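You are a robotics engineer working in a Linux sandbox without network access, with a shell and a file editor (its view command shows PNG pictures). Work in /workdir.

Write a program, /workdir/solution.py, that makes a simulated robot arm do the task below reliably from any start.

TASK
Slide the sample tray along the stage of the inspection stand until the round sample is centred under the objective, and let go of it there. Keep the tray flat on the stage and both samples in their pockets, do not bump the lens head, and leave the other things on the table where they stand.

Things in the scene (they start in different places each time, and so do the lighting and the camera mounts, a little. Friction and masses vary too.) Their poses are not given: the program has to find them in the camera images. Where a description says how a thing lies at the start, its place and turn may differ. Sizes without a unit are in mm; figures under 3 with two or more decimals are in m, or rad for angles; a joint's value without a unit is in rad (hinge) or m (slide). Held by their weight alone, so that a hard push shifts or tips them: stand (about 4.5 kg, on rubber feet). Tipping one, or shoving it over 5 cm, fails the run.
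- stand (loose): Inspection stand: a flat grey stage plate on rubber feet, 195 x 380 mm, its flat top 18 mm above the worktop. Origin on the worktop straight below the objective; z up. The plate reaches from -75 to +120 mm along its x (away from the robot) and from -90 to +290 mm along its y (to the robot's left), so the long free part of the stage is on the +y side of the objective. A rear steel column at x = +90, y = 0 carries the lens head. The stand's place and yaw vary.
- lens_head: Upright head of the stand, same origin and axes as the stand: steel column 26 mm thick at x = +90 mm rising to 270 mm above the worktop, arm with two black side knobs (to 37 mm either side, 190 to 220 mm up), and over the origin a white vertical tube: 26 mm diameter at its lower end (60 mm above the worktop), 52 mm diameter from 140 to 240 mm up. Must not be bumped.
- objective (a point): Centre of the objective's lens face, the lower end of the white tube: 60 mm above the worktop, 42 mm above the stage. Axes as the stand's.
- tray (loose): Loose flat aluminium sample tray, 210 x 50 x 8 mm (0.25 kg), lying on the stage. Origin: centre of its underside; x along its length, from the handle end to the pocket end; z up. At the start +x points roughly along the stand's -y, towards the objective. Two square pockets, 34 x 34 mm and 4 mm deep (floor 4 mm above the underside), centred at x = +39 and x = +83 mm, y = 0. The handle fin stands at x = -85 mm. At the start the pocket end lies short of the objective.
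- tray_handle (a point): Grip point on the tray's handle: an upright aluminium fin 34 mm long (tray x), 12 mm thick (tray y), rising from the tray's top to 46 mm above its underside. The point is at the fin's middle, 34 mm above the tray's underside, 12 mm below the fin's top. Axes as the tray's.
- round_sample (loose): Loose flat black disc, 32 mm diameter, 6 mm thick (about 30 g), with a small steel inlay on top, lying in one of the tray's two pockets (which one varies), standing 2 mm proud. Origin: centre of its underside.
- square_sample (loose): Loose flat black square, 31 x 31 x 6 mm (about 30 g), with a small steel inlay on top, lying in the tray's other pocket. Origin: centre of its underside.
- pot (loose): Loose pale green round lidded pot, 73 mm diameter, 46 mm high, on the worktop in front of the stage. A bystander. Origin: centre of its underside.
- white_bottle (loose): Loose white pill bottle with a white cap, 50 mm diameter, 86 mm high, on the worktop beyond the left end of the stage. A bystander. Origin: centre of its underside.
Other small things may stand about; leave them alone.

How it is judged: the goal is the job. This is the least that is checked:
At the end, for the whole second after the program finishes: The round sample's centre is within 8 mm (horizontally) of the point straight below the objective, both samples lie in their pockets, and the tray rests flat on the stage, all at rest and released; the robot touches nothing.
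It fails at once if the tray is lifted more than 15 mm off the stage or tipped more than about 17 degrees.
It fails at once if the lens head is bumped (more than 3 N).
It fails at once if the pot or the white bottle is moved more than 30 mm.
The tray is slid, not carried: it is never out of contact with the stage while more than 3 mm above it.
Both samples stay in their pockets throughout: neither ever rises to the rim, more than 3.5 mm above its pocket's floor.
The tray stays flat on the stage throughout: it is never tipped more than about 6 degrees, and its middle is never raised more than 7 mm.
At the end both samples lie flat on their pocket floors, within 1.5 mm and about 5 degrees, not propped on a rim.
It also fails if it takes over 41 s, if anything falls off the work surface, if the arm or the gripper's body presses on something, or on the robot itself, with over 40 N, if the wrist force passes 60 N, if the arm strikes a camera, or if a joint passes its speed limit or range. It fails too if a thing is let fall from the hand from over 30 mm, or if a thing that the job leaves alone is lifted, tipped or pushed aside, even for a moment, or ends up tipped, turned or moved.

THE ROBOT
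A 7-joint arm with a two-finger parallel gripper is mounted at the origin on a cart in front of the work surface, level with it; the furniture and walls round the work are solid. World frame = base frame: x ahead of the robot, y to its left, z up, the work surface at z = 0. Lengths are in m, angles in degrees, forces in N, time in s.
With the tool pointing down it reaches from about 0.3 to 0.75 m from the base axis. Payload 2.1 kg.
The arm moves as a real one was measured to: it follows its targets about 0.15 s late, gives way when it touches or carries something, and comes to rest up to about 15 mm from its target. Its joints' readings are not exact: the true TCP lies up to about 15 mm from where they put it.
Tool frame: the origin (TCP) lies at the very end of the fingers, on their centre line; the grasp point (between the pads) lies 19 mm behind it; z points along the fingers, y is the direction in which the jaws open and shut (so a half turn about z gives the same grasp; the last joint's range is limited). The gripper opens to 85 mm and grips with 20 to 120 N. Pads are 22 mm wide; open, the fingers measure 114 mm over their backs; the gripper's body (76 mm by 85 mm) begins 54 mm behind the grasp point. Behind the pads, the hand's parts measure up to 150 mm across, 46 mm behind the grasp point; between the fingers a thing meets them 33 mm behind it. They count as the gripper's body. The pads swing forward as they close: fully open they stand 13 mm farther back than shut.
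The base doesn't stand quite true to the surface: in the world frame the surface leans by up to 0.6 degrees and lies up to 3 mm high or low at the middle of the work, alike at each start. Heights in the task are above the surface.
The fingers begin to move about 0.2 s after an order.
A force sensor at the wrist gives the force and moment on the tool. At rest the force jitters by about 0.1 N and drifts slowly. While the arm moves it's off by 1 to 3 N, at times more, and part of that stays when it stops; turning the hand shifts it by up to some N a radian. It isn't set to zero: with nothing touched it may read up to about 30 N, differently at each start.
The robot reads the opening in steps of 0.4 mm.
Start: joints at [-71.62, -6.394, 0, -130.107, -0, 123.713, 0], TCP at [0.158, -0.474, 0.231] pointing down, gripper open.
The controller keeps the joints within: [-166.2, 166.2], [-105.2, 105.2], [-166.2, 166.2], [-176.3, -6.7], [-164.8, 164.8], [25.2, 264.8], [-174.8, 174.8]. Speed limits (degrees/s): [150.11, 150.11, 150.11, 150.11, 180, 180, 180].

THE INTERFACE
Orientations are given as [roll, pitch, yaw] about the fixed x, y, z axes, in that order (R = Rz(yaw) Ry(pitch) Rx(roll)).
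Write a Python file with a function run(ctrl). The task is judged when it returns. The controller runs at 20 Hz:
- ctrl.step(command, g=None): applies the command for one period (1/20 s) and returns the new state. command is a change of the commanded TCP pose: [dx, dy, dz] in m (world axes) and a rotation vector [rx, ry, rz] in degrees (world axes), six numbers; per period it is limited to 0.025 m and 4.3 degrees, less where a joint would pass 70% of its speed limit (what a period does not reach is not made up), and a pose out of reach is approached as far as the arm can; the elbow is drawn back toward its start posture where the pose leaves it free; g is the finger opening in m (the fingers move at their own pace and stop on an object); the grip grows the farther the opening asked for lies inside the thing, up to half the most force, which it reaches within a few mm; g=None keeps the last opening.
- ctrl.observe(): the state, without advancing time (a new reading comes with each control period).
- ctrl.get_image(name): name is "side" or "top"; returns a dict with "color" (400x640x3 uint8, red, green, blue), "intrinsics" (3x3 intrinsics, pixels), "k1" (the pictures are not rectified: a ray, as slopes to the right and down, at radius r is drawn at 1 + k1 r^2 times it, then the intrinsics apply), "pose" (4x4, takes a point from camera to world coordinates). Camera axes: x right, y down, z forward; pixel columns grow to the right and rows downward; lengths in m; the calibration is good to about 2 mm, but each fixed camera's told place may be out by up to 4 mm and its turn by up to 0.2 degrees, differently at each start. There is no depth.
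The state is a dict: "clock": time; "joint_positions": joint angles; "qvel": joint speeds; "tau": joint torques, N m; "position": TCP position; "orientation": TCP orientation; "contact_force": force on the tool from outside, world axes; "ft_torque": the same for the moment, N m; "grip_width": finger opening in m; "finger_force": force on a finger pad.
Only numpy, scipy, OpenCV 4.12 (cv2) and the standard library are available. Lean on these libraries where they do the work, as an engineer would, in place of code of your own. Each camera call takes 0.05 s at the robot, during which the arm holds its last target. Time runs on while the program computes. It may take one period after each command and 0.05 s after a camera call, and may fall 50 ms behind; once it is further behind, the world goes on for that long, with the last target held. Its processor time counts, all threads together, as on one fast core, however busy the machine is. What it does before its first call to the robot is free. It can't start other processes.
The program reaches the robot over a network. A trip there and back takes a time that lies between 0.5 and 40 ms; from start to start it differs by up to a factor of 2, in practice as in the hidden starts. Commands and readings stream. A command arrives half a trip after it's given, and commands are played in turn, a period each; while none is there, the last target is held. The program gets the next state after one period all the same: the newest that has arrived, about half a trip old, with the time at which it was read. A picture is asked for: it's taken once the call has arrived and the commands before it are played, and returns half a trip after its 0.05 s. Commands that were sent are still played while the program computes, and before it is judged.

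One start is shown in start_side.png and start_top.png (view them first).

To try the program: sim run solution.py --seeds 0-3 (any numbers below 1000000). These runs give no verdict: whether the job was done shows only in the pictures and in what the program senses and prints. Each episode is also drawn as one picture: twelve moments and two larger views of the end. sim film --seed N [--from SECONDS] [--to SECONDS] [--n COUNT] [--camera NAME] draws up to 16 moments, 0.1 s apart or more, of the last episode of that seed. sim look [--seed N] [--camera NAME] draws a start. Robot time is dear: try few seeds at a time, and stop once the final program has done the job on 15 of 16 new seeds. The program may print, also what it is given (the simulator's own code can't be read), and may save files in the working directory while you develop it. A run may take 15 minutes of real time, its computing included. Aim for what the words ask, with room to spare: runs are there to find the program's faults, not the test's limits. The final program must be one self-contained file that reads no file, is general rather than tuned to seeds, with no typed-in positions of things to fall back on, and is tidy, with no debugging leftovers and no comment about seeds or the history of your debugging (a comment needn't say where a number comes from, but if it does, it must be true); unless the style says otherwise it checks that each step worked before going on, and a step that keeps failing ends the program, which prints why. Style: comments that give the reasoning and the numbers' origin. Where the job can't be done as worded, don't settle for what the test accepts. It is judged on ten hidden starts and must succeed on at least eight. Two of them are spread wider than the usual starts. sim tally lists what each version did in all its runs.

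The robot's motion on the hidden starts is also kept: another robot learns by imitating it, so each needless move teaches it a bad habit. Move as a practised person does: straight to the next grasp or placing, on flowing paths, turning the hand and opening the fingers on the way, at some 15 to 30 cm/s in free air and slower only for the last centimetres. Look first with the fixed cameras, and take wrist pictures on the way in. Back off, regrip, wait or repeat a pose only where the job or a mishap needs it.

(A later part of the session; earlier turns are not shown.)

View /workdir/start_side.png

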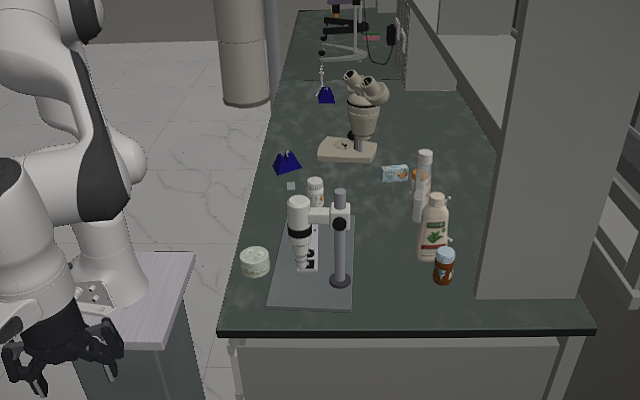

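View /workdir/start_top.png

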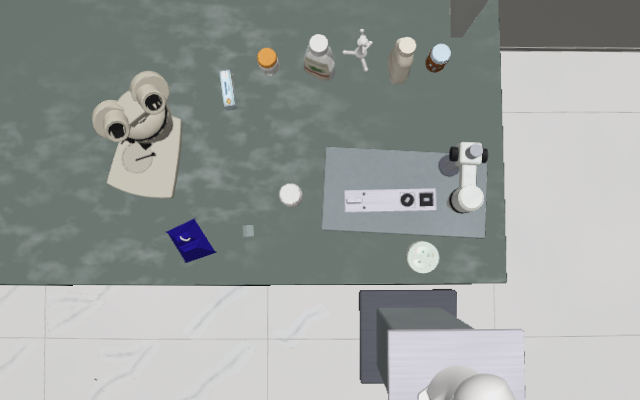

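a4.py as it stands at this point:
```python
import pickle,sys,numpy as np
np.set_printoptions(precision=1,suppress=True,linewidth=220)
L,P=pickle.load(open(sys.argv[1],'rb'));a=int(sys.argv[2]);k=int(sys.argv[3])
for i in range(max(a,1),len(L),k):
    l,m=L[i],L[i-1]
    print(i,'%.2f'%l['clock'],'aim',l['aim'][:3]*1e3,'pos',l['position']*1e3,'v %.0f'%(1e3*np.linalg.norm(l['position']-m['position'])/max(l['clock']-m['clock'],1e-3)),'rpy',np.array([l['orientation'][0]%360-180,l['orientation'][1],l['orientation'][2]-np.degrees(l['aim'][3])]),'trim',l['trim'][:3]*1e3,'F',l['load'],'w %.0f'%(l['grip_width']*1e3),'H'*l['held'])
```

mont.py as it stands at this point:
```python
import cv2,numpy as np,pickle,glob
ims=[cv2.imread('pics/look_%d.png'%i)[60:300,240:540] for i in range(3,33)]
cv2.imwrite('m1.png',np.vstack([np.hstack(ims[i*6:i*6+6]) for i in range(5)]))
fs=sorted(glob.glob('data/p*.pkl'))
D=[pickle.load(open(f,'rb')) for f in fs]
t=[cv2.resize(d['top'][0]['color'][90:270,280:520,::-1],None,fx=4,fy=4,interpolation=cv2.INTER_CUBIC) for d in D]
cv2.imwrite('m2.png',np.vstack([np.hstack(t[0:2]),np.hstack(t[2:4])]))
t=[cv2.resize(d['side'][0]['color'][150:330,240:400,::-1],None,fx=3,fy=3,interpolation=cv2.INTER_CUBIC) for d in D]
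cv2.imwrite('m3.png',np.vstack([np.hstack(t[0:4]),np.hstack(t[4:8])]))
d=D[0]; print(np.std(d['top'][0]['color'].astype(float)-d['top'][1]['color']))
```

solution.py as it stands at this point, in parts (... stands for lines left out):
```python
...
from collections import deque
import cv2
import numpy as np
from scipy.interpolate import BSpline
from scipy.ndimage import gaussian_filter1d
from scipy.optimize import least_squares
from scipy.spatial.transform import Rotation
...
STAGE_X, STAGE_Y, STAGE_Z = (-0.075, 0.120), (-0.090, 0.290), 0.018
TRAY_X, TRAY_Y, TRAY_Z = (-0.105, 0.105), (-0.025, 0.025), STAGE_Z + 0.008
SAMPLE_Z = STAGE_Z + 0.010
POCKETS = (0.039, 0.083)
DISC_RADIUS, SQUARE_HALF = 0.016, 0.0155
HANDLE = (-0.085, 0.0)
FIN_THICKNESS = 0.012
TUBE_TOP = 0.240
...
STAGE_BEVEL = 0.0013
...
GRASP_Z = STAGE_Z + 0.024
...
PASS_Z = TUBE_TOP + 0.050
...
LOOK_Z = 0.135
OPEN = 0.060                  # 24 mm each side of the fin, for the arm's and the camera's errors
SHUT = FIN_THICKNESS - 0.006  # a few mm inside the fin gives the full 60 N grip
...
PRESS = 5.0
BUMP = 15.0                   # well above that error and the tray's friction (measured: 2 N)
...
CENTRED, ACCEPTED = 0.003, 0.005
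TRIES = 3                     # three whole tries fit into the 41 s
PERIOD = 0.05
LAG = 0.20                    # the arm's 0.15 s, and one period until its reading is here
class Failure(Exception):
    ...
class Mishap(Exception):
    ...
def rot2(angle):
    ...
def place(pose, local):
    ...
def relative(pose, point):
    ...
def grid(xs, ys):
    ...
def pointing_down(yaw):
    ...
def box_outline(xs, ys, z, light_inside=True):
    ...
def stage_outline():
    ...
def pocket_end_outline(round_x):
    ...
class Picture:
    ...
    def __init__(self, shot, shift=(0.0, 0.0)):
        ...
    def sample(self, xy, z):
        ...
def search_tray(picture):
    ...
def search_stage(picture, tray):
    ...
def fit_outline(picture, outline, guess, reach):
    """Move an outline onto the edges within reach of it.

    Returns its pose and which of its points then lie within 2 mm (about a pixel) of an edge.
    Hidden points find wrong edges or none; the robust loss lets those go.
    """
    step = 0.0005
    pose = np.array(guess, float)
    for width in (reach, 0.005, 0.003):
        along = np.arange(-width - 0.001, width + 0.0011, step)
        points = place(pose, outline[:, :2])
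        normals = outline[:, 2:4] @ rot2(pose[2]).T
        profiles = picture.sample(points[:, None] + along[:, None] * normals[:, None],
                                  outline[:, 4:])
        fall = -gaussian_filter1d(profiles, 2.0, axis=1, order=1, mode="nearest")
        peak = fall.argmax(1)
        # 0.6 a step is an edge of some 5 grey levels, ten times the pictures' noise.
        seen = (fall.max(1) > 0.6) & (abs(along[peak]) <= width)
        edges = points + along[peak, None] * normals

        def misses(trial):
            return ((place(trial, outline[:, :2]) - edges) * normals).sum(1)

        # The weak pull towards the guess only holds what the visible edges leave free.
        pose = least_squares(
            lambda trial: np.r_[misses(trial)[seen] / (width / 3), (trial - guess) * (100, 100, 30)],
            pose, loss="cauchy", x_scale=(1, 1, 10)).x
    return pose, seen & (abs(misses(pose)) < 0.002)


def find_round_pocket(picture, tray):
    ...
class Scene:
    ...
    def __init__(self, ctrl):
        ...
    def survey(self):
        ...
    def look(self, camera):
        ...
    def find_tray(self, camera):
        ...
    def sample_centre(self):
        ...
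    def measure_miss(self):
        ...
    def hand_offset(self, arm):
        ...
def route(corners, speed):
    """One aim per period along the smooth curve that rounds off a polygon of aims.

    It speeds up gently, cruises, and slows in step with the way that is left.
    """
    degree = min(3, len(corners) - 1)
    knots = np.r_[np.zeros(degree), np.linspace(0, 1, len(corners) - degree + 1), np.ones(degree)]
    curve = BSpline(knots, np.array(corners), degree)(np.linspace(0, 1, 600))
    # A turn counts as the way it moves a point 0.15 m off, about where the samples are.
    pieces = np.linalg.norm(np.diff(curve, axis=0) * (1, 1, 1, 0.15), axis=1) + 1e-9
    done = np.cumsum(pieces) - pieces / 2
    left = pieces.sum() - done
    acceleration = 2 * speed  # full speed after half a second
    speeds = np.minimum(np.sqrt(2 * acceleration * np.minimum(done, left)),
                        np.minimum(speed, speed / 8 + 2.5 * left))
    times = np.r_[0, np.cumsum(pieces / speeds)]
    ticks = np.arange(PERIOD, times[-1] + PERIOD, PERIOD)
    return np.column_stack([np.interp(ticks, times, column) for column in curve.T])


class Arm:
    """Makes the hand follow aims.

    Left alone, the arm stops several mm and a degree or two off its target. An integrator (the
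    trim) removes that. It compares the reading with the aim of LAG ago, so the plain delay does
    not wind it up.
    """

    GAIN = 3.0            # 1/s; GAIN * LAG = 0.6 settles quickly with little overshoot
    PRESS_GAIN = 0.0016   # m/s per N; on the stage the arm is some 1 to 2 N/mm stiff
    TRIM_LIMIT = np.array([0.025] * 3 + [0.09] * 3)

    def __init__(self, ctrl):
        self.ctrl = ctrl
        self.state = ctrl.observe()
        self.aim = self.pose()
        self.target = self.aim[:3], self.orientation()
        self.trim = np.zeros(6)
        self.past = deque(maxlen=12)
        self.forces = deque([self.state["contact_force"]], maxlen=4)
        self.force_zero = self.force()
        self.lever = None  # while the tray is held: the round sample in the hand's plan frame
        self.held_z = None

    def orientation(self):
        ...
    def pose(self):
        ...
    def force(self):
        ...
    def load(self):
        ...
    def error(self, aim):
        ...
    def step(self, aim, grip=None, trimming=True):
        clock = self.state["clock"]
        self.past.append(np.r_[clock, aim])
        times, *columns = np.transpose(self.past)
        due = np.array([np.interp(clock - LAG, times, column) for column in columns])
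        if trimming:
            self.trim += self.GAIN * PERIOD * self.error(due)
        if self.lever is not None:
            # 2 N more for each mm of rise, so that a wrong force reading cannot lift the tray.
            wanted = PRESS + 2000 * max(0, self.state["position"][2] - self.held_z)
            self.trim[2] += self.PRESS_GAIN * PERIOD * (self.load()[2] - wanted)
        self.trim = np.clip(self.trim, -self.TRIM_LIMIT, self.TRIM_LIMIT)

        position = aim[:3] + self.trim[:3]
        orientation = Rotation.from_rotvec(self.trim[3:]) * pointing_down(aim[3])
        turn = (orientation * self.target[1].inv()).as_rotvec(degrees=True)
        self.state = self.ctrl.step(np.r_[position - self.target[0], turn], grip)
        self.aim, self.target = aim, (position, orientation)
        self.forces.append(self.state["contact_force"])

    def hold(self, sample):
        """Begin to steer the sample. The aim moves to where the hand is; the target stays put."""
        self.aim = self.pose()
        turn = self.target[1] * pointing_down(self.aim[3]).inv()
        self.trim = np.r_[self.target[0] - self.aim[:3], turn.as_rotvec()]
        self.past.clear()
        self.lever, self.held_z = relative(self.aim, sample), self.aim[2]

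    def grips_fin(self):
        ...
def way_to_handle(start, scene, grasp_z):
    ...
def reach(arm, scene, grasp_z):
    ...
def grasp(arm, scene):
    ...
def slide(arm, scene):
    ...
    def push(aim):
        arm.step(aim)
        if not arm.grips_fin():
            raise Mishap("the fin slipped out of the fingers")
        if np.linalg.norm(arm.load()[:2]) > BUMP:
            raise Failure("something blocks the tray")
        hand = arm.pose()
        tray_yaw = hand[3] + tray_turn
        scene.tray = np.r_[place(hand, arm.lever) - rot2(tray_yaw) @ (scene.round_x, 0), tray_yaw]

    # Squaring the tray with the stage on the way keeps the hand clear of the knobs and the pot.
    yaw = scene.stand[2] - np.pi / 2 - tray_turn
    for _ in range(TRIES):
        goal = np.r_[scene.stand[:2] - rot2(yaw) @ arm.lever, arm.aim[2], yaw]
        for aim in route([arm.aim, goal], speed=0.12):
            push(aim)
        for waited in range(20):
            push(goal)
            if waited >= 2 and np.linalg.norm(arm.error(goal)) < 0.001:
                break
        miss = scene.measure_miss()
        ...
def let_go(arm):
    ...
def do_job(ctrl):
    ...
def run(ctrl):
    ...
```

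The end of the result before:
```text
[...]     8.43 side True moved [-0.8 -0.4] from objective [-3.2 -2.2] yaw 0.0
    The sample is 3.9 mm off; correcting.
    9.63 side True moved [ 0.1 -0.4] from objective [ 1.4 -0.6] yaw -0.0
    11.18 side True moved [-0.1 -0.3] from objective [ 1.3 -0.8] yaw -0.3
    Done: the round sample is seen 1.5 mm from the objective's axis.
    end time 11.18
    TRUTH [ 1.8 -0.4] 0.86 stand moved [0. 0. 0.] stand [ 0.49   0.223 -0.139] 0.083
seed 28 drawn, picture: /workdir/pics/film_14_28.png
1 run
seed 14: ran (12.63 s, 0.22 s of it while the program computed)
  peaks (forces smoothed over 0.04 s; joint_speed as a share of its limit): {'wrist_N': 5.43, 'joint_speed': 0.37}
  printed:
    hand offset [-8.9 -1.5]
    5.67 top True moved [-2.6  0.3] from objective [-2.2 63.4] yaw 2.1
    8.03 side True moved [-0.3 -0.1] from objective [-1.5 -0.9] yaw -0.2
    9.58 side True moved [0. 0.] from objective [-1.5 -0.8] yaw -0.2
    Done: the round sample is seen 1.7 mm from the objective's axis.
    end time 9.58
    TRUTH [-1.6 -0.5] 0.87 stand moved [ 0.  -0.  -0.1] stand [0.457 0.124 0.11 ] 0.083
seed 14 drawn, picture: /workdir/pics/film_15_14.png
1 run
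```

```bash
cd /workdir; ls data; python3 a4.py data/r489*.pkl 104 2 | cut -c1-200; echo;  python3 a4.py data/r456*.pkl 96 2 | head -32; python3 - <<'E'
import pickle,glob,cv2,numpy as np
ims=[]
for f in sorted(glob.glob('data/r*.pkl')):
    L,P=pickle.load(open(f,'rb'))
    ims.append(np.vstack([cv2.resize(P[k][2]['color'][y:y+190,x:x+190,::-1],None,fx=2,fy=2,interpolation=cv2.INTER_CUBIC) for k,x,y in((2,230,90),(3,320,70),(4,230,160))]))
cv2.imwrite('m2.png',np.hstack(ims))
E
```

View /workdir/m2.png

```text
e4601.pkl
e5235.pkl
p0_905.pkl
p22741.pkl
p26989.pkl
p28964.pkl
p33581.pkl
p42221.pkl
p56030.pkl
p68665.pkl
r4570.pkl
r4603.pkl
r4904.pkl
r5056.pkl
r5600.pkl

Traceback (most recent call last):
  File "/workdir/a4.py", line 3, in <module>
    L,P=pickle.load(open(sys.argv[1],'rb'));a=int(sys.argv[2]);k=int(sys.argv[3])
                    ~~~~^^^^^^^^^^^^^^^^^^
FileNotFoundError: [Errno 2] No such file or directory: 'data/r489*.pkl'
Traceback (most recent call last):
  File "/workdir/a4.py", line 3, in <module>
    L,P=pickle.load(open(sys.argv[1],'rb'));a=int(sys.argv[2]);k=int(sys.argv[3])
                    ~~~~^^^^^^^^^^^^^^^^^^
FileNotFoundError: [Errno 2] No such file or directory: 'data/r456*.pkl'
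```

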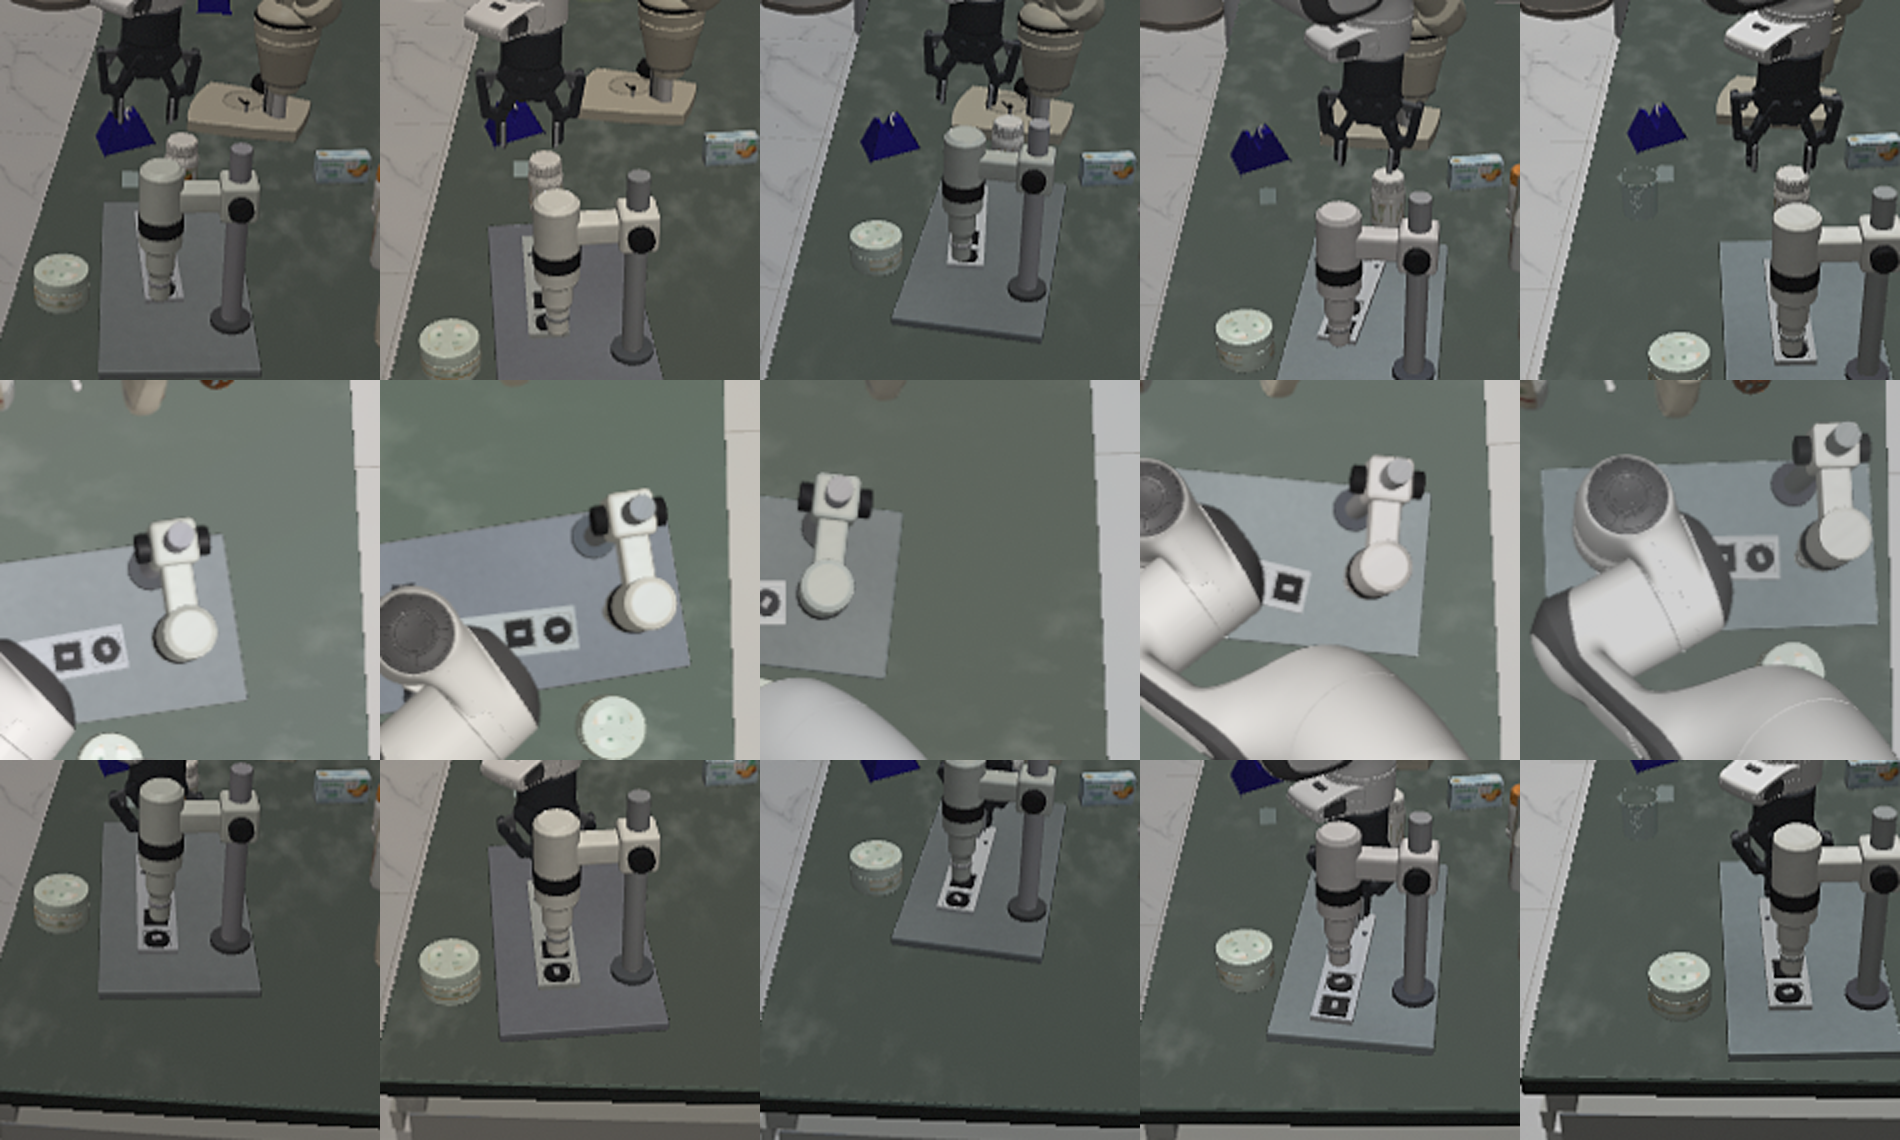

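```bash
cd /workdir; python3 a4.py data/r4904.pkl 100 2 | head -48; echo;  python3 a4.py data/r4570.pkl 96 2 | head -32;echo;  python3 a4.py data/r5600.pkl 90 2 | head -32
```

```text
100 5.42 aim [507.4 445.3  42. ] pos [509.7 444.3  49.1] v 37 rpy [ 1.1 -0.6 -0. ] trim [3.8 3.4 2.8] F [-0.6  1.4  1.4] w 60 
102 5.53 aim [507.4 445.3  42. ] pos [509.5 443.8  45.8] v 32 rpy [ 1.1 -0.6 -0.4] trim [3.1 3.8 2. ] F [ 0.1 -0.3 -0.7] w 60 
104 5.62 aim [507.4 445.3  42. ] pos [509.  444.   43.8] v 18 rpy [ 0.9 -0.4 -0.8] trim [2.5 4.2 1.1] F [-0.1 -0.2 -0.4] w 60 
106 5.72 aim [507.4 445.3  42. ] pos [508.2 444.4  42.9] v 13 rpy [ 0.6 -0.3 -1. ] trim [2.1 4.5 0.7] F [-0.6  0.  -0. ] w 47 
108 5.83 aim [507.4 445.3  42. ] pos [507.5 444.8  42. ] v 11 rpy [ 0.3 -0.1 -0.9] trim [1.9 4.8 0.5] F [0.  0.1 0.3] w 32 
110 5.92 aim [507.4 445.3  42. ] pos [507.2 445.   41.3] v 7 rpy [ 0.1  0.  -0.7] trim [1.9 4.8 0.5] F [ 0.2 -0.   0.2] w 17 
112 6.03 aim [507.4 445.3  42. ] pos [508.4 446.   42.3] v 15 rpy [ 0.2  0.3 -0.6] trim [1.9 4.8 0.5] F [ 0.1  0.1 -0.2] w 11 
114 6.17 aim [508.4 444.6  41.7] pos [508.  445.8  41.7] v 1 rpy [0.2 0.2 0.2] trim [1.3 4.  0.7] F [ 0.4 -0.4  3.6] w 11 H
116 6.28 aim [509.3 441.   41.7] pos [508.  445.8  41.7] v 1 rpy [0.1 0.2 0.6] trim [1.3 3.9 0.5] F [-0.5  0.8  3.8] w 11 H
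118 6.38 aim [510.9 435.3  41.7] pos [508.7 445.2  41.7] v 13 rpy [0.1 0.3 1. ] trim [1.3 3.7 0.3] F [-0.6  1.7  3.7] w 11 H
120 6.47 aim [513.1 427.3  41.7] pos [511.  442.4  41.7] v 45 rpy [0.  0.3 1.4] trim [1.2 3.  0.1] F [-1.8  1.7  4.3] w 11 H
122 6.58 aim [515.6 417.7  41.7] pos [514.9 436.5  41.7] v 79 rpy [-0.   0.2  1.8] trim [ 0.7  1.7 -0. ] F [-0.7  2.9  5.2] w 11 H
124 6.67 aim [517.8 409.8  41.7] pos [519.2 427.3  41.5] v 107 rpy [0.1 0.2 1.8] trim [-0.6  0.2  0.1] F [0.5 2.6 5.1] w 11 H
126 6.78 aim [519.5 403.6  41.7] pos [522.2 417.   41.4] v 106 rpy [0.2 0.1 1.6] trim [-2.4 -1.1  0.1] F [0.6 0.6 5.2] w 11 H
128 6.88 aim [520.8 398.8  41.7] pos [523.  408.1  41.2] v 83 rpy [0.2 0.1 1.3] trim [-4.3 -2.   0. ] F [0.5 1.1 3.5] w 11 H
130 6.97 aim [521.8 395.1  41.7] pos [522.2 401.5  41.1] v 63 rpy [0.2 0.1 1.2] trim [-5.9 -2.3 -0.2] F [0.5 1.3 3.7] w 11 H
132 7.08 aim [522.5 392.1  41.7] pos [520.8 396.5  41. ] v 48 rpy [0.2 0.1 1. ] trim [-6.7 -2.3 -0.4] F [0.9 0.4 3.5] w 11 H
134 7.17 aim [523.2 389.9  41.7] pos [519.9 392.8  41. ] v 36 rpy [0.2 0.2 0.9] trim [-6.8 -2.1 -0.6] F [0.4 1.7 4.1] w 11 H
136 7.28 aim [523.6 388.1  41.7] pos [519.5 389.9  41. ] v 26 rpy [0.1 0.2 0.7] trim [-6.4 -1.7 -0.7] F [0.4 1.7 4.5] w 11 H
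138 7.38 aim [523.8 387.4  41.7] pos [519.6 387.9  41. ] v 19 rpy [0.  0.2 0.5] trim [-5.6 -1.4 -0.8] F [-0.3  1.7  4.2] w 11 H
140 7.47 aim [523.8 387.4  41.7] pos [520.  386.7  41. ] v 10 rpy [-0.1  0.3  0.3] trim [-4.7 -1.  -1. ] F [-0.2  1.2  3.6] w 11 H
142 7.58 aim [523.8 387.4  41.7] pos [520.2 386.4  41. ] v 2 rpy [-0.1  0.3  0.2] trim [-3.8 -0.7 -1.2] F [-0.4  1.4  4.4] w 11 H
144 7.67 aim [523.8 387.4  41.7] pos [520.2 386.4  41. ] v 0 rpy [-0.1  0.3  0.2] trim [-2.9 -0.4 -1.3] F [-0.7  1.2  4.6] w 11 H
146 7.78 aim [523.8 387.4  41.7] pos [520.2 386.4  41. ] v 0 rpy [-0.1  0.3  0.2] trim [-2.  -0.1 -1.3] F [-0.8  1.3  4.7] w 11 H
148 7.88 aim [523.8 387.4  41.7] pos [520.3 386.4  41. ] v 1 rpy [-0.1  0.3  0.2] trim [-1.1  0.3 -1.4] F [-1.1  1.4  4.9] w 11 H
150 7.97 aim [523.8 387.4  41.7] pos [520.4 386.3  41. ] v 2 rpy [-0.1  0.3  0.1] trim [-0.2  0.6 -1.4] F [-1.1  1.4  5.1] w 11 H
152 8.07 aim [523.8 387.4  41.7] pos [520.6 386.2  41.1] v 3 rpy [-0.1  0.3  0.1] trim [ 0.7  1.  -1.4] F [-1.4  1.3  5. ] w 11 H
154 8.18 aim [523.8 387.4  41.7] pos [520.9 386.   41.1] v 4 rpy [-0.1  0.3  0. ] trim [ 1.6  1.4 -1.4] F [-1.5  1.4  4.1] w 11 H
156 8.28 aim [523.8 387.4  41.7] pos [521.3 385.8  41.1] v 4 rpy [-0.1  0.3 -0. ] trim [ 2.4  1.8 -1.6] F [-1.3  1.3  3.7] w 11 H
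158 8.38 aim [523.8 387.4  41.7] pos [521.6 385.6  41.1] v 4 rpy [-0.1  0.3 -0.1] trim [ 3.2  2.4 -1.9] F [-1.4  1.5  2.9] w 11 H
160 8.53 aim [524.6 387.8  41.7] pos [522.  385.3  41.2] v 2 rpy [-0.   0.3 -0.1] trim [ 3.9  2.9 -2.2] F [-1.4  0.8  2.5] w 11 H
162 8.63 aim [524.6 387.8  41.7] pos [522.2 385.2  41.2] v 3 rpy [-0.   0.3 -0.1] trim [ 4.6  3.6 -2.7] F [-1.1  0.8  1.1] w 11 H
164 8.73 aim [524.6 387.8  41.7] pos [522.6 385.1  41.2] v 5 rpy [ 0.   0.3 -0.1] trim [ 5.3  4.3 -3.3] F [-1.4  0.2  1.9] w 11 H
166 8.83 aim [524.6 387.8  41.7] pos [523.3 385.2  41.2] v 8 rpy [ 0.1  0.3 -0.2] trim [ 6.   5.1 -3.8] F [-1.5  0.2  2.4] w 11 H
168 8.93 aim [524.6 387.8  41.7] pos [524.2 385.6  41.2] v 10 rpy [ 0.1  0.3 -0.2] trim [ 6.4  5.8 -4.1] F [-1.8 -0.5  3.2] w 11 H
170 9.03 aim [524.6 387.8  41.7] pos [525.1 386.2  41.2] v 11 rpy [ 0.2  0.3 -0.2] trim [ 6.7  6.4 -4.4] F [-1.2 -0.7  3.3] w 11 H
172 9.13 aim [524.6 387.8  41.7] pos [525.8 386.8  41.1] v 9 rpy [ 0.3  0.3 -0.2] trim [ 6.6  6.8 -4.7] F [-1.3 -0.8  4. ] w 11 H
174 9.23 aim [524.6 387.8  41.7] pos [526.3 387.2  41.1] v 5 rpy [ 0.3  0.3 -0.2] trim [ 6.4  7.1 -4.8] F [-1.4 -1.5  3.9] w 11 H
176 9.33 aim [524.6 387.8  41.7] pos [526.4 387.4  41.1] v 2 rpy [ 0.3  0.3 -0.2] trim [ 6.   7.2 -5. ] F [-1.3 -1.3  4.1] w 11 H
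178 9.43 aim [524.6 387.8  41.7] pos [526.4 387.5  41.1] v 0 rpy [ 0.4  0.3 -0.2] trim [ 5.6  7.3 -5.1] F [-1.4 -1.4  4.6] w 11 H
180 9.53 aim [524.6 387.8  41.7] pos [526.4 387.5  41.1] v 0 rpy [ 0.4  0.3 -0.1] trim [ 5.2  7.4 -5.2] F [-1.1 -1.8  4.7] w 11 H
182 9.68 aim [524.6 387.8  41.7] pos [526.4 387.6  41. ] v 1 rpy [ 0.4  0.3 -0.1] trim [ 5.   7.4 -5.2] F [-0.8 -1.6  4.9] w 11 
184 9.78 aim [524.6 387.8  41.7] pos [526.3 387.7  41. ] v 0 rpy [ 0.4  0.3 -0.1] trim [ 5.   7.4 -5.2] F [-1.  -1.6  4.8] w 11 
186 9.88 aim [524.6 387.8  41.7] pos [525.9 388.   40.6] v 15 rpy [ 0.3  0.3 -0.1] trim [ 5.   7.4 -5.2] F [-0.4  0.2  0.6] w 17 
188 9.98 aim [524.6 387.8  42.5] pos [524.  388.6  38.1] v 32 rpy [-0.   0.3 -0. ] trim [ 4.9  7.3 -4.8] F [-0.3  0.2  0.2] w 32 
190 10.08 aim [524.6 387.9  47.4] pos [523.5 389.   36.6] v 9 rpy [-0.1  0.3  0. ] trim [ 5.2  7.1 -3.6] F [-0.2  0.2 -0.3] w 47 
192 10.18 aim [524.6 388.   56.6] pos [525.5 390.2  38.4] v 42 rpy [0.1 0.4 0. ] trim [ 5.4  6.7 -2. ] F [-0.5  0.2 -0.4] w 60 
194 10.28 aim [524.7 388.5  70.2] pos [530.2 393.1  43.6] v 86 rpy [0.6 0.9 0. ] trim [ 4.8  5.8 -0.1] F [ 0.6 -0.3 -1.3] w 60 

96 5.22 aim [438.3 354.3  42. ] pos [440.6 353.   42.9] v 14 rpy [ 0.7 -0.6  0. ] trim [4.  2.9 0.4] F [ 0.2 -0.1  0.4] w 60 
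98 5.33 aim [438.3 354.3  42. ] pos [440.9 353.   42.1] v 8 rpy [ 0.8 -0.7 -0. ] trim [3.3 3.3 0.2] F [-0.5  0.1 -0.2] w 47 
100 5.42 aim [438.3 354.3  42. ] pos [440.4 353.5  41.4] v 12 rpy [ 0.8 -0.6 -0.4] trim [2.5 3.7 0.2] F [-0.3 -0.3 -0.3] w 32 
102 5.53 aim [438.3 354.3  42. ] pos [439.5 354.2  40.7] v 13 rpy [ 0.6 -0.5 -0.9] trim [2.5 3.7 0.2] F [0.2 0.  0.1] w 17 
104 5.62 aim [438.3 354.3  42. ] pos [440.1 355.2  41.3] v 11 rpy [ 0.7 -0.3 -1.1] trim [2.5 3.7 0.2] F [ 0.7  0.2 -0.6] w 11 
106 5.78 aim [440.1 353.6  40.9] pos [440.  355.1  40.9] v 0 rpy [ 0.6 -0.3  0. ] trim [0.9 2.8 1.2] F [0.2 0.1 2.6] w 11 H
108 5.88 aim [440.6 349.9  40.9] pos [440.1 355.   40.9] v 2 rpy [ 0.6 -0.3  0.1] trim [0.9 2.7 0.8] F [-0.6  1.2  3. ] w 11 H
110 5.97 aim [441.4 343.7  40.9] pos [440.9 354.   40.9] v 19 rpy [ 0.5 -0.3  0.2] trim [0.9 2.5 0.5] F [-0.9  1.3  3.6] w 11 H
112 6.08 aim [442.6 335.2  40.9] pos [443.  350.4  40.9] v 50 rpy [ 0.5 -0.3  0.3] trim [0.8 1.8 0.4] F [-0.1  1.8  5.2] w 11 H
114 6.17 aim [444.  324.9  40.9] pos [445.6 343.3  40.8] v 85 rpy [ 0.5 -0.3  0.4] trim [0.1 0.8 0.4] F [0.7 2.9 4.9] w 11 H
116 6.28 aim [445.1 316.4  40.9] pos [447.8 332.9  40.7] v 111 rpy [ 0.5 -0.3  0.4] trim [-1.  -0.2  0.3] F [-0.6  2.7  4.7] w 11 H
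118 6.38 aim [446.  309.7  40.9] pos [448.8 321.8  40.5] v 109 rpy [ 0.6 -0.4  0.4] trim [-2.3 -1.   0.2] F [-0.3  1.1  4.4] w 11 H
120 6.47 aim [446.7 304.5  40.9] pos [448.2 312.6  40.4] v 85 rpy [ 0.6 -0.4  0.3] trim [-3.5 -1.3  0.2] F [0.4 1.5 4.5] w 11 H
122 6.58 aim [447.3 300.4  40.9] pos [446.9 306.   40.3] v 62 rpy [ 0.6 -0.4  0.3] trim [-4.2 -1.1  0. ] F [0.7 0.9 4.2] w 11 H
124 6.67 aim [447.7 297.3  40.9] pos [445.8 301.2  40.3] v 46 rpy [ 0.5 -0.3  0.3] trim [-4.3 -0.8 -0.2] F [0.4 2.1 4. ] w 11 H
126 6.78 aim [448.  294.8  40.9] pos [445.4 297.6  40.2] v 34 rpy [ 0.5 -0.3  0.2] trim [-3.9 -0.5 -0.4] F [-0.   1.4  3.3] w 11 H
128 6.88 aim [448.3 292.9  40.9] pos [445.7 294.8  40.2] v 26 rpy [ 0.5 -0.3  0.1] trim [-3.3 -0.2 -0.7] F [-0.5  1.   3.3] w 11 H
130 6.97 aim [448.4 292.1  40.9] pos [446.2 292.8  40.2] v 18 rpy [ 0.4 -0.3  0. ] trim [-2.7  0.2 -0.9] F [-0.9  1.2  4. ] w 11 H
132 7.08 aim [448.4 292.1  40.9] pos [446.8 291.9  40.2] v 8 rpy [ 0.4 -0.2 -0. ] trim [-2.2  0.4 -1.1] F [-0.8  1.   4.2] w 11 H
134 7.17 aim [448.4 292.1  40.9] pos [446.9 291.8  40.2] v 0 rpy [ 0.4 -0.2 -0.1] trim [-1.6  0.6 -1.2] F [-0.7  0.7  4.5] w 11 H
136 7.28 aim [448.4 292.1  40.9] pos [446.9 291.7  40.2] v 0 rpy [ 0.4 -0.3 -0.1] trim [-1.1  0.7 -1.3] F [-0.9  0.6  4.6] w 11 H
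138 7.38 aim [448.4 292.1  40.9] pos [446.9 291.7  40.2] v 0 rpy [ 0.4 -0.3 -0.1] trim [-0.6  0.8 -1.3] F [-1.1  0.8  4.7] w 11 H
140 7.47 aim [448.4 292.1  40.9] pos [447.  291.7  40.2] v 1 rpy [ 0.4 -0.3 -0.1] trim [-0.1  0.9 -1.4] F [-1.2  0.8  4.9] w 11 H
142 7.58 aim [448.4 292.1  40.9] pos [447.1 291.7  40.2] v 1 rpy [ 0.5 -0.2 -0.1] trim [ 0.3  1.  -1.4] F [-1.3  1.   4.8] w 11 H
144 7.67 aim [448.4 292.1  40.9] pos [447.3 291.6  40.2] v 2 rpy [ 0.5 -0.2 -0.1] trim [ 0.8  1.1 -1.5] F [-1.4  0.9  4.8] w 11 H
146 7.78 aim [448.4 292.1  40.9] pos [447.4 291.5  40.2] v 2 rpy [ 0.5 -0.2 -0.2] trim [ 1.3  1.3 -1.5] F [-1.4  1.   4.9] w 11 H
148 7.88 aim [448.4 292.1  40.9] pos [447.5 291.5  40.2] v 1 rpy [ 0.5 -0.2 -0.2] trim [ 1.7  1.5 -1.5] F [-1.5  0.9  5. ] w 11 H
150 7.97 aim [448.4 292.1  40.9] pos [447.7 291.4  40.2] v 1 rpy [ 0.5 -0.2 -0.2] trim [ 2.1  1.7 -1.5] F [-1.3  0.9  5. ] w 11 H
152 8.12 aim [448.4 292.1  40.9] pos [447.8 291.4  40.3] v 0 rpy [ 0.5 -0.2 -0.2] trim [ 2.1  1.7 -1.5] F [-1.4  0.8  5.1] w 11 
154 8.22 aim [448.4 292.1  40.9] pos [447.8 291.4  40.3] v 0 rpy [ 0.5 -0.2 -0.2] trim [ 2.1  1.7 -1.5] F [-1.4  0.8  5.1] w 11 
156 8.32 aim [448.4 292.1  40.9] pos [447.9 290.7  39.9] v 10 rpy [ 0.4 -0.2 -0.2] trim [ 2.1  1.7 -1.5] F [-0.4  0.4  0.3] w 24 
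158 8.43 aim [448.4 292.1  43.6] pos [448.3 290.   39.8] v 7 rpy [ 0.4 -0.2 -0.2] trim [ 2.2  2.2 -1.2] F [-0.7 -0.   0.6] w 39 

90 4.89 aim [569.1 207.8  42. ] pos [570.9 205.8  43.6] v 22 rpy [ 0.6 -0.8  0.1] trim [4.7 1.7 0.6] F [-0.2  0.4 -0.2] w 60 
92 4.99 aim [569.1 207.8  42. ] pos [570.9 205.7  42.6] v 7 rpy [ 0.6 -0.9 -0. ] trim [4.1 2.4 0.3] F [0.1 0.2 0.5] w 54 
94 5.09 aim [569.1 207.8  42. ] pos [570.5 206.3  42. ] v 11 rpy [ 0.5 -0.7 -0.4] trim [3.5 3.  0.1] F [ 0.  -0.6 -0.2] w 39 
96 5.19 aim [569.1 207.8  42. ] pos [570.  207.1  41.5] v 11 rpy [ 0.4 -0.6 -0.8] trim [3.3 3.2 0.1] F [-0.7 -0.4  0.2] w 24 
98 5.29 aim [569.1 207.8  42. ] pos [570.3 207.9  41.4] v 16 rpy [ 0.4 -0.4 -1.1] trim [3.3 3.2 0.1] F [1.4 1.1 2.3] w 11 
100 5.44 aim [570.3 207.8  41.4] pos [570.4 208.2  41.4] v 3 rpy [ 0.4 -0.3 -0. ] trim [2.  2.8 0.5] F [-0.3 -0.   3. ] w 11 H
102 5.54 aim [569.9 205.2  41.4] pos [570.5 208.1  41.4] v 1 rpy [ 0.4 -0.3 -0.1] trim [2.  2.7 0.2] F [-0.8  0.6  3.6] w 11 H
104 5.64 aim [569.1 200.3  41.4] pos [570.6 207.9  41.4] v 4 rpy [ 0.4 -0.2 -0.2] trim [ 2.   2.6 -0. ] F [-0.6  2.4  3.8] w 11 H
106 5.74 aim [567.9 193.   41.4] pos [571.4 205.8  41.4] v 30 rpy [ 0.4 -0.2 -0.3] trim [ 1.8  2.1 -0.3] F [-0.7  3.5  4.2] w 11 H
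108 5.84 aim [566.7 185.3  41.4] pos [572.6 200.3  41.3] v 66 rpy [ 0.4 -0.2 -0.4] trim [ 1.2  1.2 -0.4] F [-0.1  3.4  4.4] w 11 H
110 5.94 aim [565.7 179.3  41.4] pos [573.  191.6  41.2] v 91 rpy [ 0.4 -0.3 -0.3] trim [-0.   0.2 -0.4] F [1.2 2.  4.8] w 11 H
112 6.04 aim [565.  174.6  41.4] pos [572.  183.   41.1] v 83 rpy [ 0.5 -0.4 -0.3] trim [-1.7 -0.4 -0.5] F [0.3 2.1 4.1] w 11 H
114 6.14 aim [564.4 170.9  41.4] pos [569.8 176.6  41. ] v 63 rpy [ 0.6 -0.4 -0.1] trim [-3.2 -0.6 -0.8] F [0.1 0.7 4.2] w 11 H
116 6.24 aim [563.9 168.1  41.4] pos [567.2 172.3  40.9] v 47 rpy [ 0.6 -0.4 -0. ] trim [-4.4 -0.5 -0.9] F [0.3 1.2 3.9] w 11 H
118 6.34 aim [563.5 165.9  41.4] pos [564.9 169.1  40.9] v 37 rpy [ 0.6 -0.3  0. ] trim [-5.1 -0.4 -1.1] F [1.5 1.3 3.5] w 11 H
120 6.44 aim [563.3 164.2  41.4] pos [563.2 166.6  40.8] v 29 rpy [ 0.6 -0.3  0.1] trim [-5.4 -0.3 -1.3] F [0.8 1.1 3.9] w 11 H
122 6.54 aim [563.2 164.   41.4] pos [562.1 164.5  40.8] v 21 rpy [ 0.6 -0.2  0.1] trim [-5.3 -0.2 -1.4] F [0.7 0.8 3.9] w 11 H
124 6.64 aim [563.2 164.   41.4] pos [561.5 163.3  40.8] v 10 rpy [ 0.6 -0.2  0.1] trim [-4.9 -0.1 -1.7] F [0.6 1.  4.4] w 11 H
126 6.74 aim [563.2 164.   41.4] pos [561.4 163.2  40.8] v 0 rpy [ 0.6 -0.2  0.1] trim [-4.5  0.1 -1.8] F [0.7 0.7 4.2] w 11 H
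128 6.84 aim [563.2 164.   41.4] pos [561.4 163.2  40.8] v 0 rpy [ 0.6 -0.2  0.1] trim [-4.1  0.4 -1.9] F [0.7 0.6 4.4] w 11 H
130 6.94 aim [563.2 164.   41.4] pos [561.4 163.2  40.8] v 0 rpy [ 0.6 -0.2  0.2] trim [-3.7  0.6 -2. ] F [0.6 0.4 4.6] w 11 H
132 7.04 aim [563.2 164.   41.4] pos [561.4 163.2  40.8] v 0 rpy [ 0.6 -0.3  0.2] trim [-3.3  0.8 -2.1] F [0.6 0.4 4.6] w 11 H
134 7.14 aim [563.2 164.   41.4] pos [561.4 163.2  40.8] v 0 rpy [ 0.6 -0.3  0.2] trim [-2.9  1.1 -2.1] F [0.4 0.2 4.8] w 11 H
136 7.24 aim [563.2 164.   41.4] pos [561.4 163.2  40.8] v 0 rpy [ 0.6 -0.3  0.2] trim [-2.5  1.3 -2.1] F [0.4 0.3 5. ] w 11 H
138 7.34 aim [563.2 164.   41.4] pos [561.4 163.2  40.8] v 0 rpy [ 0.6 -0.3  0.2] trim [-2.1  1.5 -2.2] F [0.4 0.1 4.9] w 11 H
140 7.44 aim [563.2 164.   41.4] pos [561.4 163.2  40.8] v 0 rpy [ 0.6 -0.3  0.2] trim [-1.7  1.8 -2.2] F [ 0.3 -0.1  5. ] w 11 H
142 7.59 aim [563.2 164.   41.4] pos [561.4 163.2  40.8] v 0 rpy [ 0.6 -0.3  0.2] trim [-1.5  1.9 -2.2] F [ 0.1 -0.1  4.8] w 11 
144 7.69 aim [563.2 164.   41.4] pos [561.4 163.2  40.8] v 0 rpy [ 0.6 -0.3  0.1] trim [-1.5  1.9 -2.2] F [ 0.2 -0.1  5.1] w 11 
146 7.79 aim [563.2 164.   41.4] pos [561.1 163.3  40.5] v 10 rpy [ 0.5 -0.3  0.1] trim [-1.5  1.9 -2.2] F [ 0.3 -0.2 -0.2] w 17 
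148 7.89 aim [563.2 164.   42.2] pos [559.9 163.2  39.6] v 12 rpy [ 0.4 -0.2 -0.1] trim [-1.  2. -2.] F [ 0.8 -0.  -0.2] w 32 
150 7.99 aim [563.2 164.   47.1] pos [559.7 163.2  39.4] v 2 rpy [ 0.3 -0.2 -0.1] trim [-0.   2.2 -1.4] F [ 0.5  0.1 -0.1] w 47 
152 8.09 aim [563.2 164.1  56.3] pos [560.  163.6  39.7] v 11 rpy [ 0.3 -0.  -0.1] trim [ 1.1  2.4 -0.7] F [ 0.3  0.1 -0.9] w 60
```

```bash
cd /workdir; cat > fitm.py <<'E'
import pickle,glob,numpy as np
from scipy.optimize import least_squares
np.set_printoptions(precision=2,suppress=True,linewidth=200)
def plant(x,v,u,p,dt=0.01):
    w,z,d=p[:3]
    for _ in range(5):
        v+=dt*w*w*(u-x-p[3]); v/=1+dt*2*z*w
        v=np.sign(v)*max(abs(v)-dt*w*w*d/(1+dt*2*z*w),0); x+=v*dt
    return x,v
segs=[]
for f in sorted(glob.glob('data/r*.pkl')):
    L,P=pickle.load(open(f,'rb'));H=[l for l in L if l['held']]
    def pol(p,r0): return np.array([np.hypot(*p[:2]),np.arctan2(p[1],p[0])*r0])*1e3
    r0=np.hypot(*H[0]['position'][:2])
    segs.append((np.array([pol(l['aim'][:3]+l['trim'][:3],r0) for l in H]),np.array([pol(l['position'],r0) for l in H]),np.array([pol(l['aim'],r0) for l in H])))
def sim(u,x0,p):
    x,v=x0,0;o=[]
    for i in range(len(u)):
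        x,v=plant(x,v,u[max(i-1,0)]*p[4]+u[i]*(1-p[4]),p);o.append(x)
    return np.array(o)
PP=[]
for k in(0,1):
    r=least_squares(lambda p:np.concatenate([sim(u[:,k],y[0,k],p)-y[:,k] for u,y,a in segs]),[10,.7,3,0,.5],bounds=([2,.1,0,-9,0],[40,3,12,9,1]),diff_step=1e-2)
    print(k,r.x,np.sqrt(np.mean(r.fun**2)));PP.append(r.x)
for KP,KI,LAG in[(0,3,4),(0,2,4),(0,1.5,4),(.3,2,4),(.3,2.5,4),(.5,2,4),(.5,2.5,4),(.5,3,4),(.7,2.5,4),(.7,3,4),(.9,3,4),(.5,3,4.5)]:
    out=[]
    for u,y,a in segs:
        n=np.argmax(np.all(np.diff(a,axis=0)==0,1))+1;e=[]
        for k in(0,1):
            p=PP[k];A=np.r_[a[:n,k],np.full(20,a[n,k])];x,v=y[0,k],0;tr=u[0,k]-a[0,k];up=u[0,k];o=[]
            for i in range(len(A)):
                er=np.interp(i-LAG,np.arange(len(A)),A,left=y[0,k])-x;tr+=KI*.05*er;uu=A[i]+tr+KP*er
                x,v=plant(x,v,up*p[4]+uu*(1-p[4]),p);up=uu;o.append(x-A[-1])
            e+=[o[n+4]]
        out.append(e)
    print(KP,KI,LAG,np.array(out).ravel(),'rms %.2f'%np.sqrt(np.mean(np.square(out))*2))
E
python3 fitm.py
```

```text
0 [6.52 0.63 5.63 2.7  0.  ] 0.6880622182209464
1 [9.97 0.59 2.09 2.67 1.  ] 0.620518011078584
0 3 4 [-1.66  0.44 -1.43  0.53 -1.84  0.46  1.01  0.22 -2.07  0.46] rms 1.70
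0 2 4 [-0.91  0.34 -0.6   0.38 -0.8   0.36  0.02  0.37 -0.91  0.27] rms 0.81
0 1.5 4 [-0.23  0.31  0.05  0.35  0.05  0.36 -0.03  0.39  0.    0.28] rms 0.36
0.3 2 4 [0.27 0.06 0.29 0.1  0.4  0.1  0.16 0.16 0.06 0.17] rms 0.29
0.3 2.5 4 [ 0.05  0.03 -0.03  0.06  0.03  0.04  0.17  0.11 -0.41  0.16] rms 0.22
0.5 2 4 [ 0.53 -0.05  0.58 -0.03  0.72 -0.    0.13  0.07  0.51  0.  ] rms 0.53
0.5 2.5 4 [ 0.41 -0.1   0.42 -0.1   0.52 -0.08  0.02  0.03  0.16 -0.05] rms 0.37
0.5 3 4 [ 0.42 -0.16  0.29 -0.17  0.45 -0.14 -0.03 -0.02 -0.11 -0.09] rms 0.33
0.7 2.5 4 [ 0.41 -0.15  0.49 -0.16  0.58 -0.11 -0.02 -0.03  0.58 -0.22] rms 0.49
0.7 3 4 [ 0.35 -0.2   0.41 -0.22  0.47 -0.16 -0.11 -0.07  0.41 -0.29] rms 0.42
0.9 3 4 [ 0.22 -0.19  0.35 -0.21  0.37 -0.13 -0.11 -0.07  0.59 -0.39] rms 0.43
0.5 3 4.5 [0.63 0.47 0.48 0.51 0.64 0.47 0.32 0.66 0.2  0.46] rms 0.71
```

```bash
cd /workdir; cp solution.py old.py; python3 - <<'E'
s=open('solution.py').read()
def rep(a,b):
    global s
    assert s.count(a)==1,a
    s=s.replace(a,b)
rep('''    Left alone, the arm stops several mm and a degree or two off its target. An integrator (the
    trim) removes that. It compares the reading with the aim of LAG ago, so the plain delay does
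    not wind it up.
    """

    GAIN = 3.0            # 1/s; GAIN * LAG = 0.6 settles quickly with little overshoot
    PRESS_GAIN = 0.0016   # m/s per N; on the stage the arm is some 1 to 2 N/mm stiff
''','''    Left alone, the arm stops several mm and a degree or two off its target. A PI loop (the trim)
    removes that. It compares the reading with the aim of LAG ago, so the plain delay does not
    wind it up.
    """

    # Chosen on a friction model fitted to logged slides. An overshoot is slow to undo, because
    # the joints stick, so these are gains that arrive without one.
    P_GAIN, I_GAIN = 0.3, 2.3
    PRESS_GAIN = 0.0016  # m/s per N: settles in about half a second on an arm of some 1 N/mm
''')
rep('''        self.trim = np.zeros(6)
''','''        self.trim, self.last_error = np.zeros(6), np.zeros(6)
''')
rep('''        if trimming:
            self.trim += self.GAIN * PERIOD * self.error(due)
''','''        error = self.error(due)
        if trimming:
            self.trim += self.P_GAIN * (error - self.last_error) + self.I_GAIN * PERIOD * error
        self.last_error = error
''')
rep('''        self.past.clear()
''','''        self.last_error = np.zeros(6)
        self.past.clear()
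''')
rep('''        for waited in range(20):
            push(goal)
            if waited >= 2 and np.linalg.norm(arm.error(goal)) < 0.001:
                break
''','''        for waited in range(1, 40):
            push(goal)
            if waited >= LAG / PERIOD and np.linalg.norm(arm.error(goal)) < 0.002:
                break
''')
rep('''    for width in (reach, 0.005, 0.003):
''','''    for width, floor in ((reach, 0.6), (0.005, 0), (0.003, 0)):
''')
rep('''        fall = -gaussian''','''        # The wide pass ignores what is much darker than the light side, or the worktop's black
        # rim could pass for the end of the stage.
        profiles = np.maximum(profiles, floor * profiles[:, :1])
        fall = -gaussian''')
open('solution.py','w').write(s)
E
cat > t4.py <<'E'
import solution as S, old as O, pickle,glob,numpy as np
np.set_printoptions(precision=1,suppress=True,linewidth=200)
class C:
    def __init__(s,d): s.d=d
    def get_image(s,n): v=s.d[n]; return v[0] if isinstance(v,list) else v
D=[pickle.load(open(f,'rb')) for f in sorted(glob.glob('data/p*.pkl'))]
for f in sorted(glob.glob('data/r*.pkl')):
    L,P=pickle.load(open(f,'rb'));D.append(dict(top=P[0][2],side=P[1][2]))
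for d in D:
    sc=S.Scene(C(d));pl=S.stage_outline();pl=pl[pl[:,1]<.1];pl[pl[:,3]<0,1]=-.09;out=[]
    for M in(O,S):
        w=0
        for dx in(-.015,0,.015):
            for dy in(-.022,-.01,.01,.022):
                q,g=M.fit_outline(sc.without_hand,pl,sc.stand+(dx,dy,0),.025);w=max(w,np.linalg.norm((q-sc.stand)[:2]))
        out.append(w*1e3)
    print(sc.stand*1e3,sc.shifts['side']*1e3,np.array(out))
E
python3 t4.py; cat solution.py wrap.txt > dev.py; for s in 28 17 34; do sim run dev.py --seeds $s-$s; done
```

```text
[ 523.6  126.5 -148.8] [4.  4.2] [0.1 0. ]
[460.3  37.1 135.5] [-5.2 13. ] [0.  0.1]
[522.4  47.  -80.6] [1.9 3.5] [0. 0.]
[ 505.6   60.1 -124.4] [2.  1.3] [0. 0.]
[539.   -2.1 -35.6] [-3.5  1.5] [0.1 0.1]
[530.3 101.8  25.9] [-1.7  5.8] [0. 0.]
[520.3  26.6 -67.8] [0.5 5.4] [0. 0.]
[ 547.1   99.3 -130.8] [-2.9 14.1] [0.1 0. ]
[457.  124.1 109.8] [ 0.1 14. ] [0. 0.]
[460.3  37.1 135.5] [-5.2 13. ] [0.  0.1]
[ 490.5  222.7 -139.2] [ 2.3 12.2] [0.2 0.2]
[ 505.6   60.1 -124.4] [2.  1.2] [0.1 0. ]
[560.1  -3.7  38.7] [-1.2  8.1] [0.1 0. ]
seed 28: ran (12.33 s, 0.22 s of it while the program computed)
  peaks (forces smoothed over 0.04 s; joint_speed as a share of its limit): {'wrist_N': 5.57, 'joint_speed': 0.4}
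  printed:
    hand offset [-7.   0.2]
    6.08 top True moved [-1.8  0.5] from objective [ 4.7 55.3] yaw 5.8
    7.58 side True moved [-0.2 -0.8] from objective [-1.1 -1.2] yaw 1.0
    9.13 side True moved [-0.1 -0.5] from objective [-1.1 -1.7] yaw 0.9
    Done: the round sample is seen 2.0 mm from the objective's axis.
    end time 9.13
    TRUTH [-0.6 -1. ] 0.88 stand moved [-0.  -0.   0.1] stand [ 0.49   0.223 -0.139] 0.083
seed 28 drawn, picture: /workdir/pics/film_16_28.png
1 run
seed 17: ran (11.74 s, 0.17 s of it while the program computed)
  peaks (forces smoothed over 0.04 s; joint_speed as a share of its limit): {'wrist_N': 7.79, 'joint_speed': 0.32}
  printed:
    hand offset [-12.    0.2]
    5.23 top True moved [0.3 0.6] from objective [-2.2 57.2] yaw 1.0
    6.74 side True moved [-1.2 -0.5] from objective [-1.4 -0.3] yaw -1.0
    8.29 side True moved [-0.   0.2] from objective [-1.4 -0.1] yaw -1.0
    Done: the round sample is seen 1.4 mm from the objective's axis.
    end time 8.29
    TRUTH [-1.1 -1.1] 0.90 stand moved [ 0.  -0.   0.1] stand [ 0.464 -0.013 -0.041] 0.083
seed 17 drawn, picture: /workdir/pics/film_17_17.png
1 run
seed 34: ran (12.82 s, 0.21 s of it while the program computed)
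  peaks (forces smoothed over 0.04 s; joint_speed as a share of its limit): {'wrist_N': 5.1, 'joint_speed': 0.35}
  printed:
    hand offset [-7.9 -1.2]
    5.87 top True moved [-2.1  0.5] from objective [ -4.4 116.3] yaw 5.2
    7.88 side True moved [0.3 0.1] from objective [-0.2  0.2] yaw -0.2
    9.43 side True moved [-0.2 -0.2] from objective [-0.5 -0.1] yaw -0.0
    Done: the round sample is seen 0.5 mm from the objective's axis.
    end time 9.43
    TRUTH [-0.3 -0.1] 0.86 stand moved [-0.  -0.  -0.2] stand [0.564 0.121 0.045] 0.039
seed 34 drawn, picture: /workdir/pics/film_18_34.png
1 run
```

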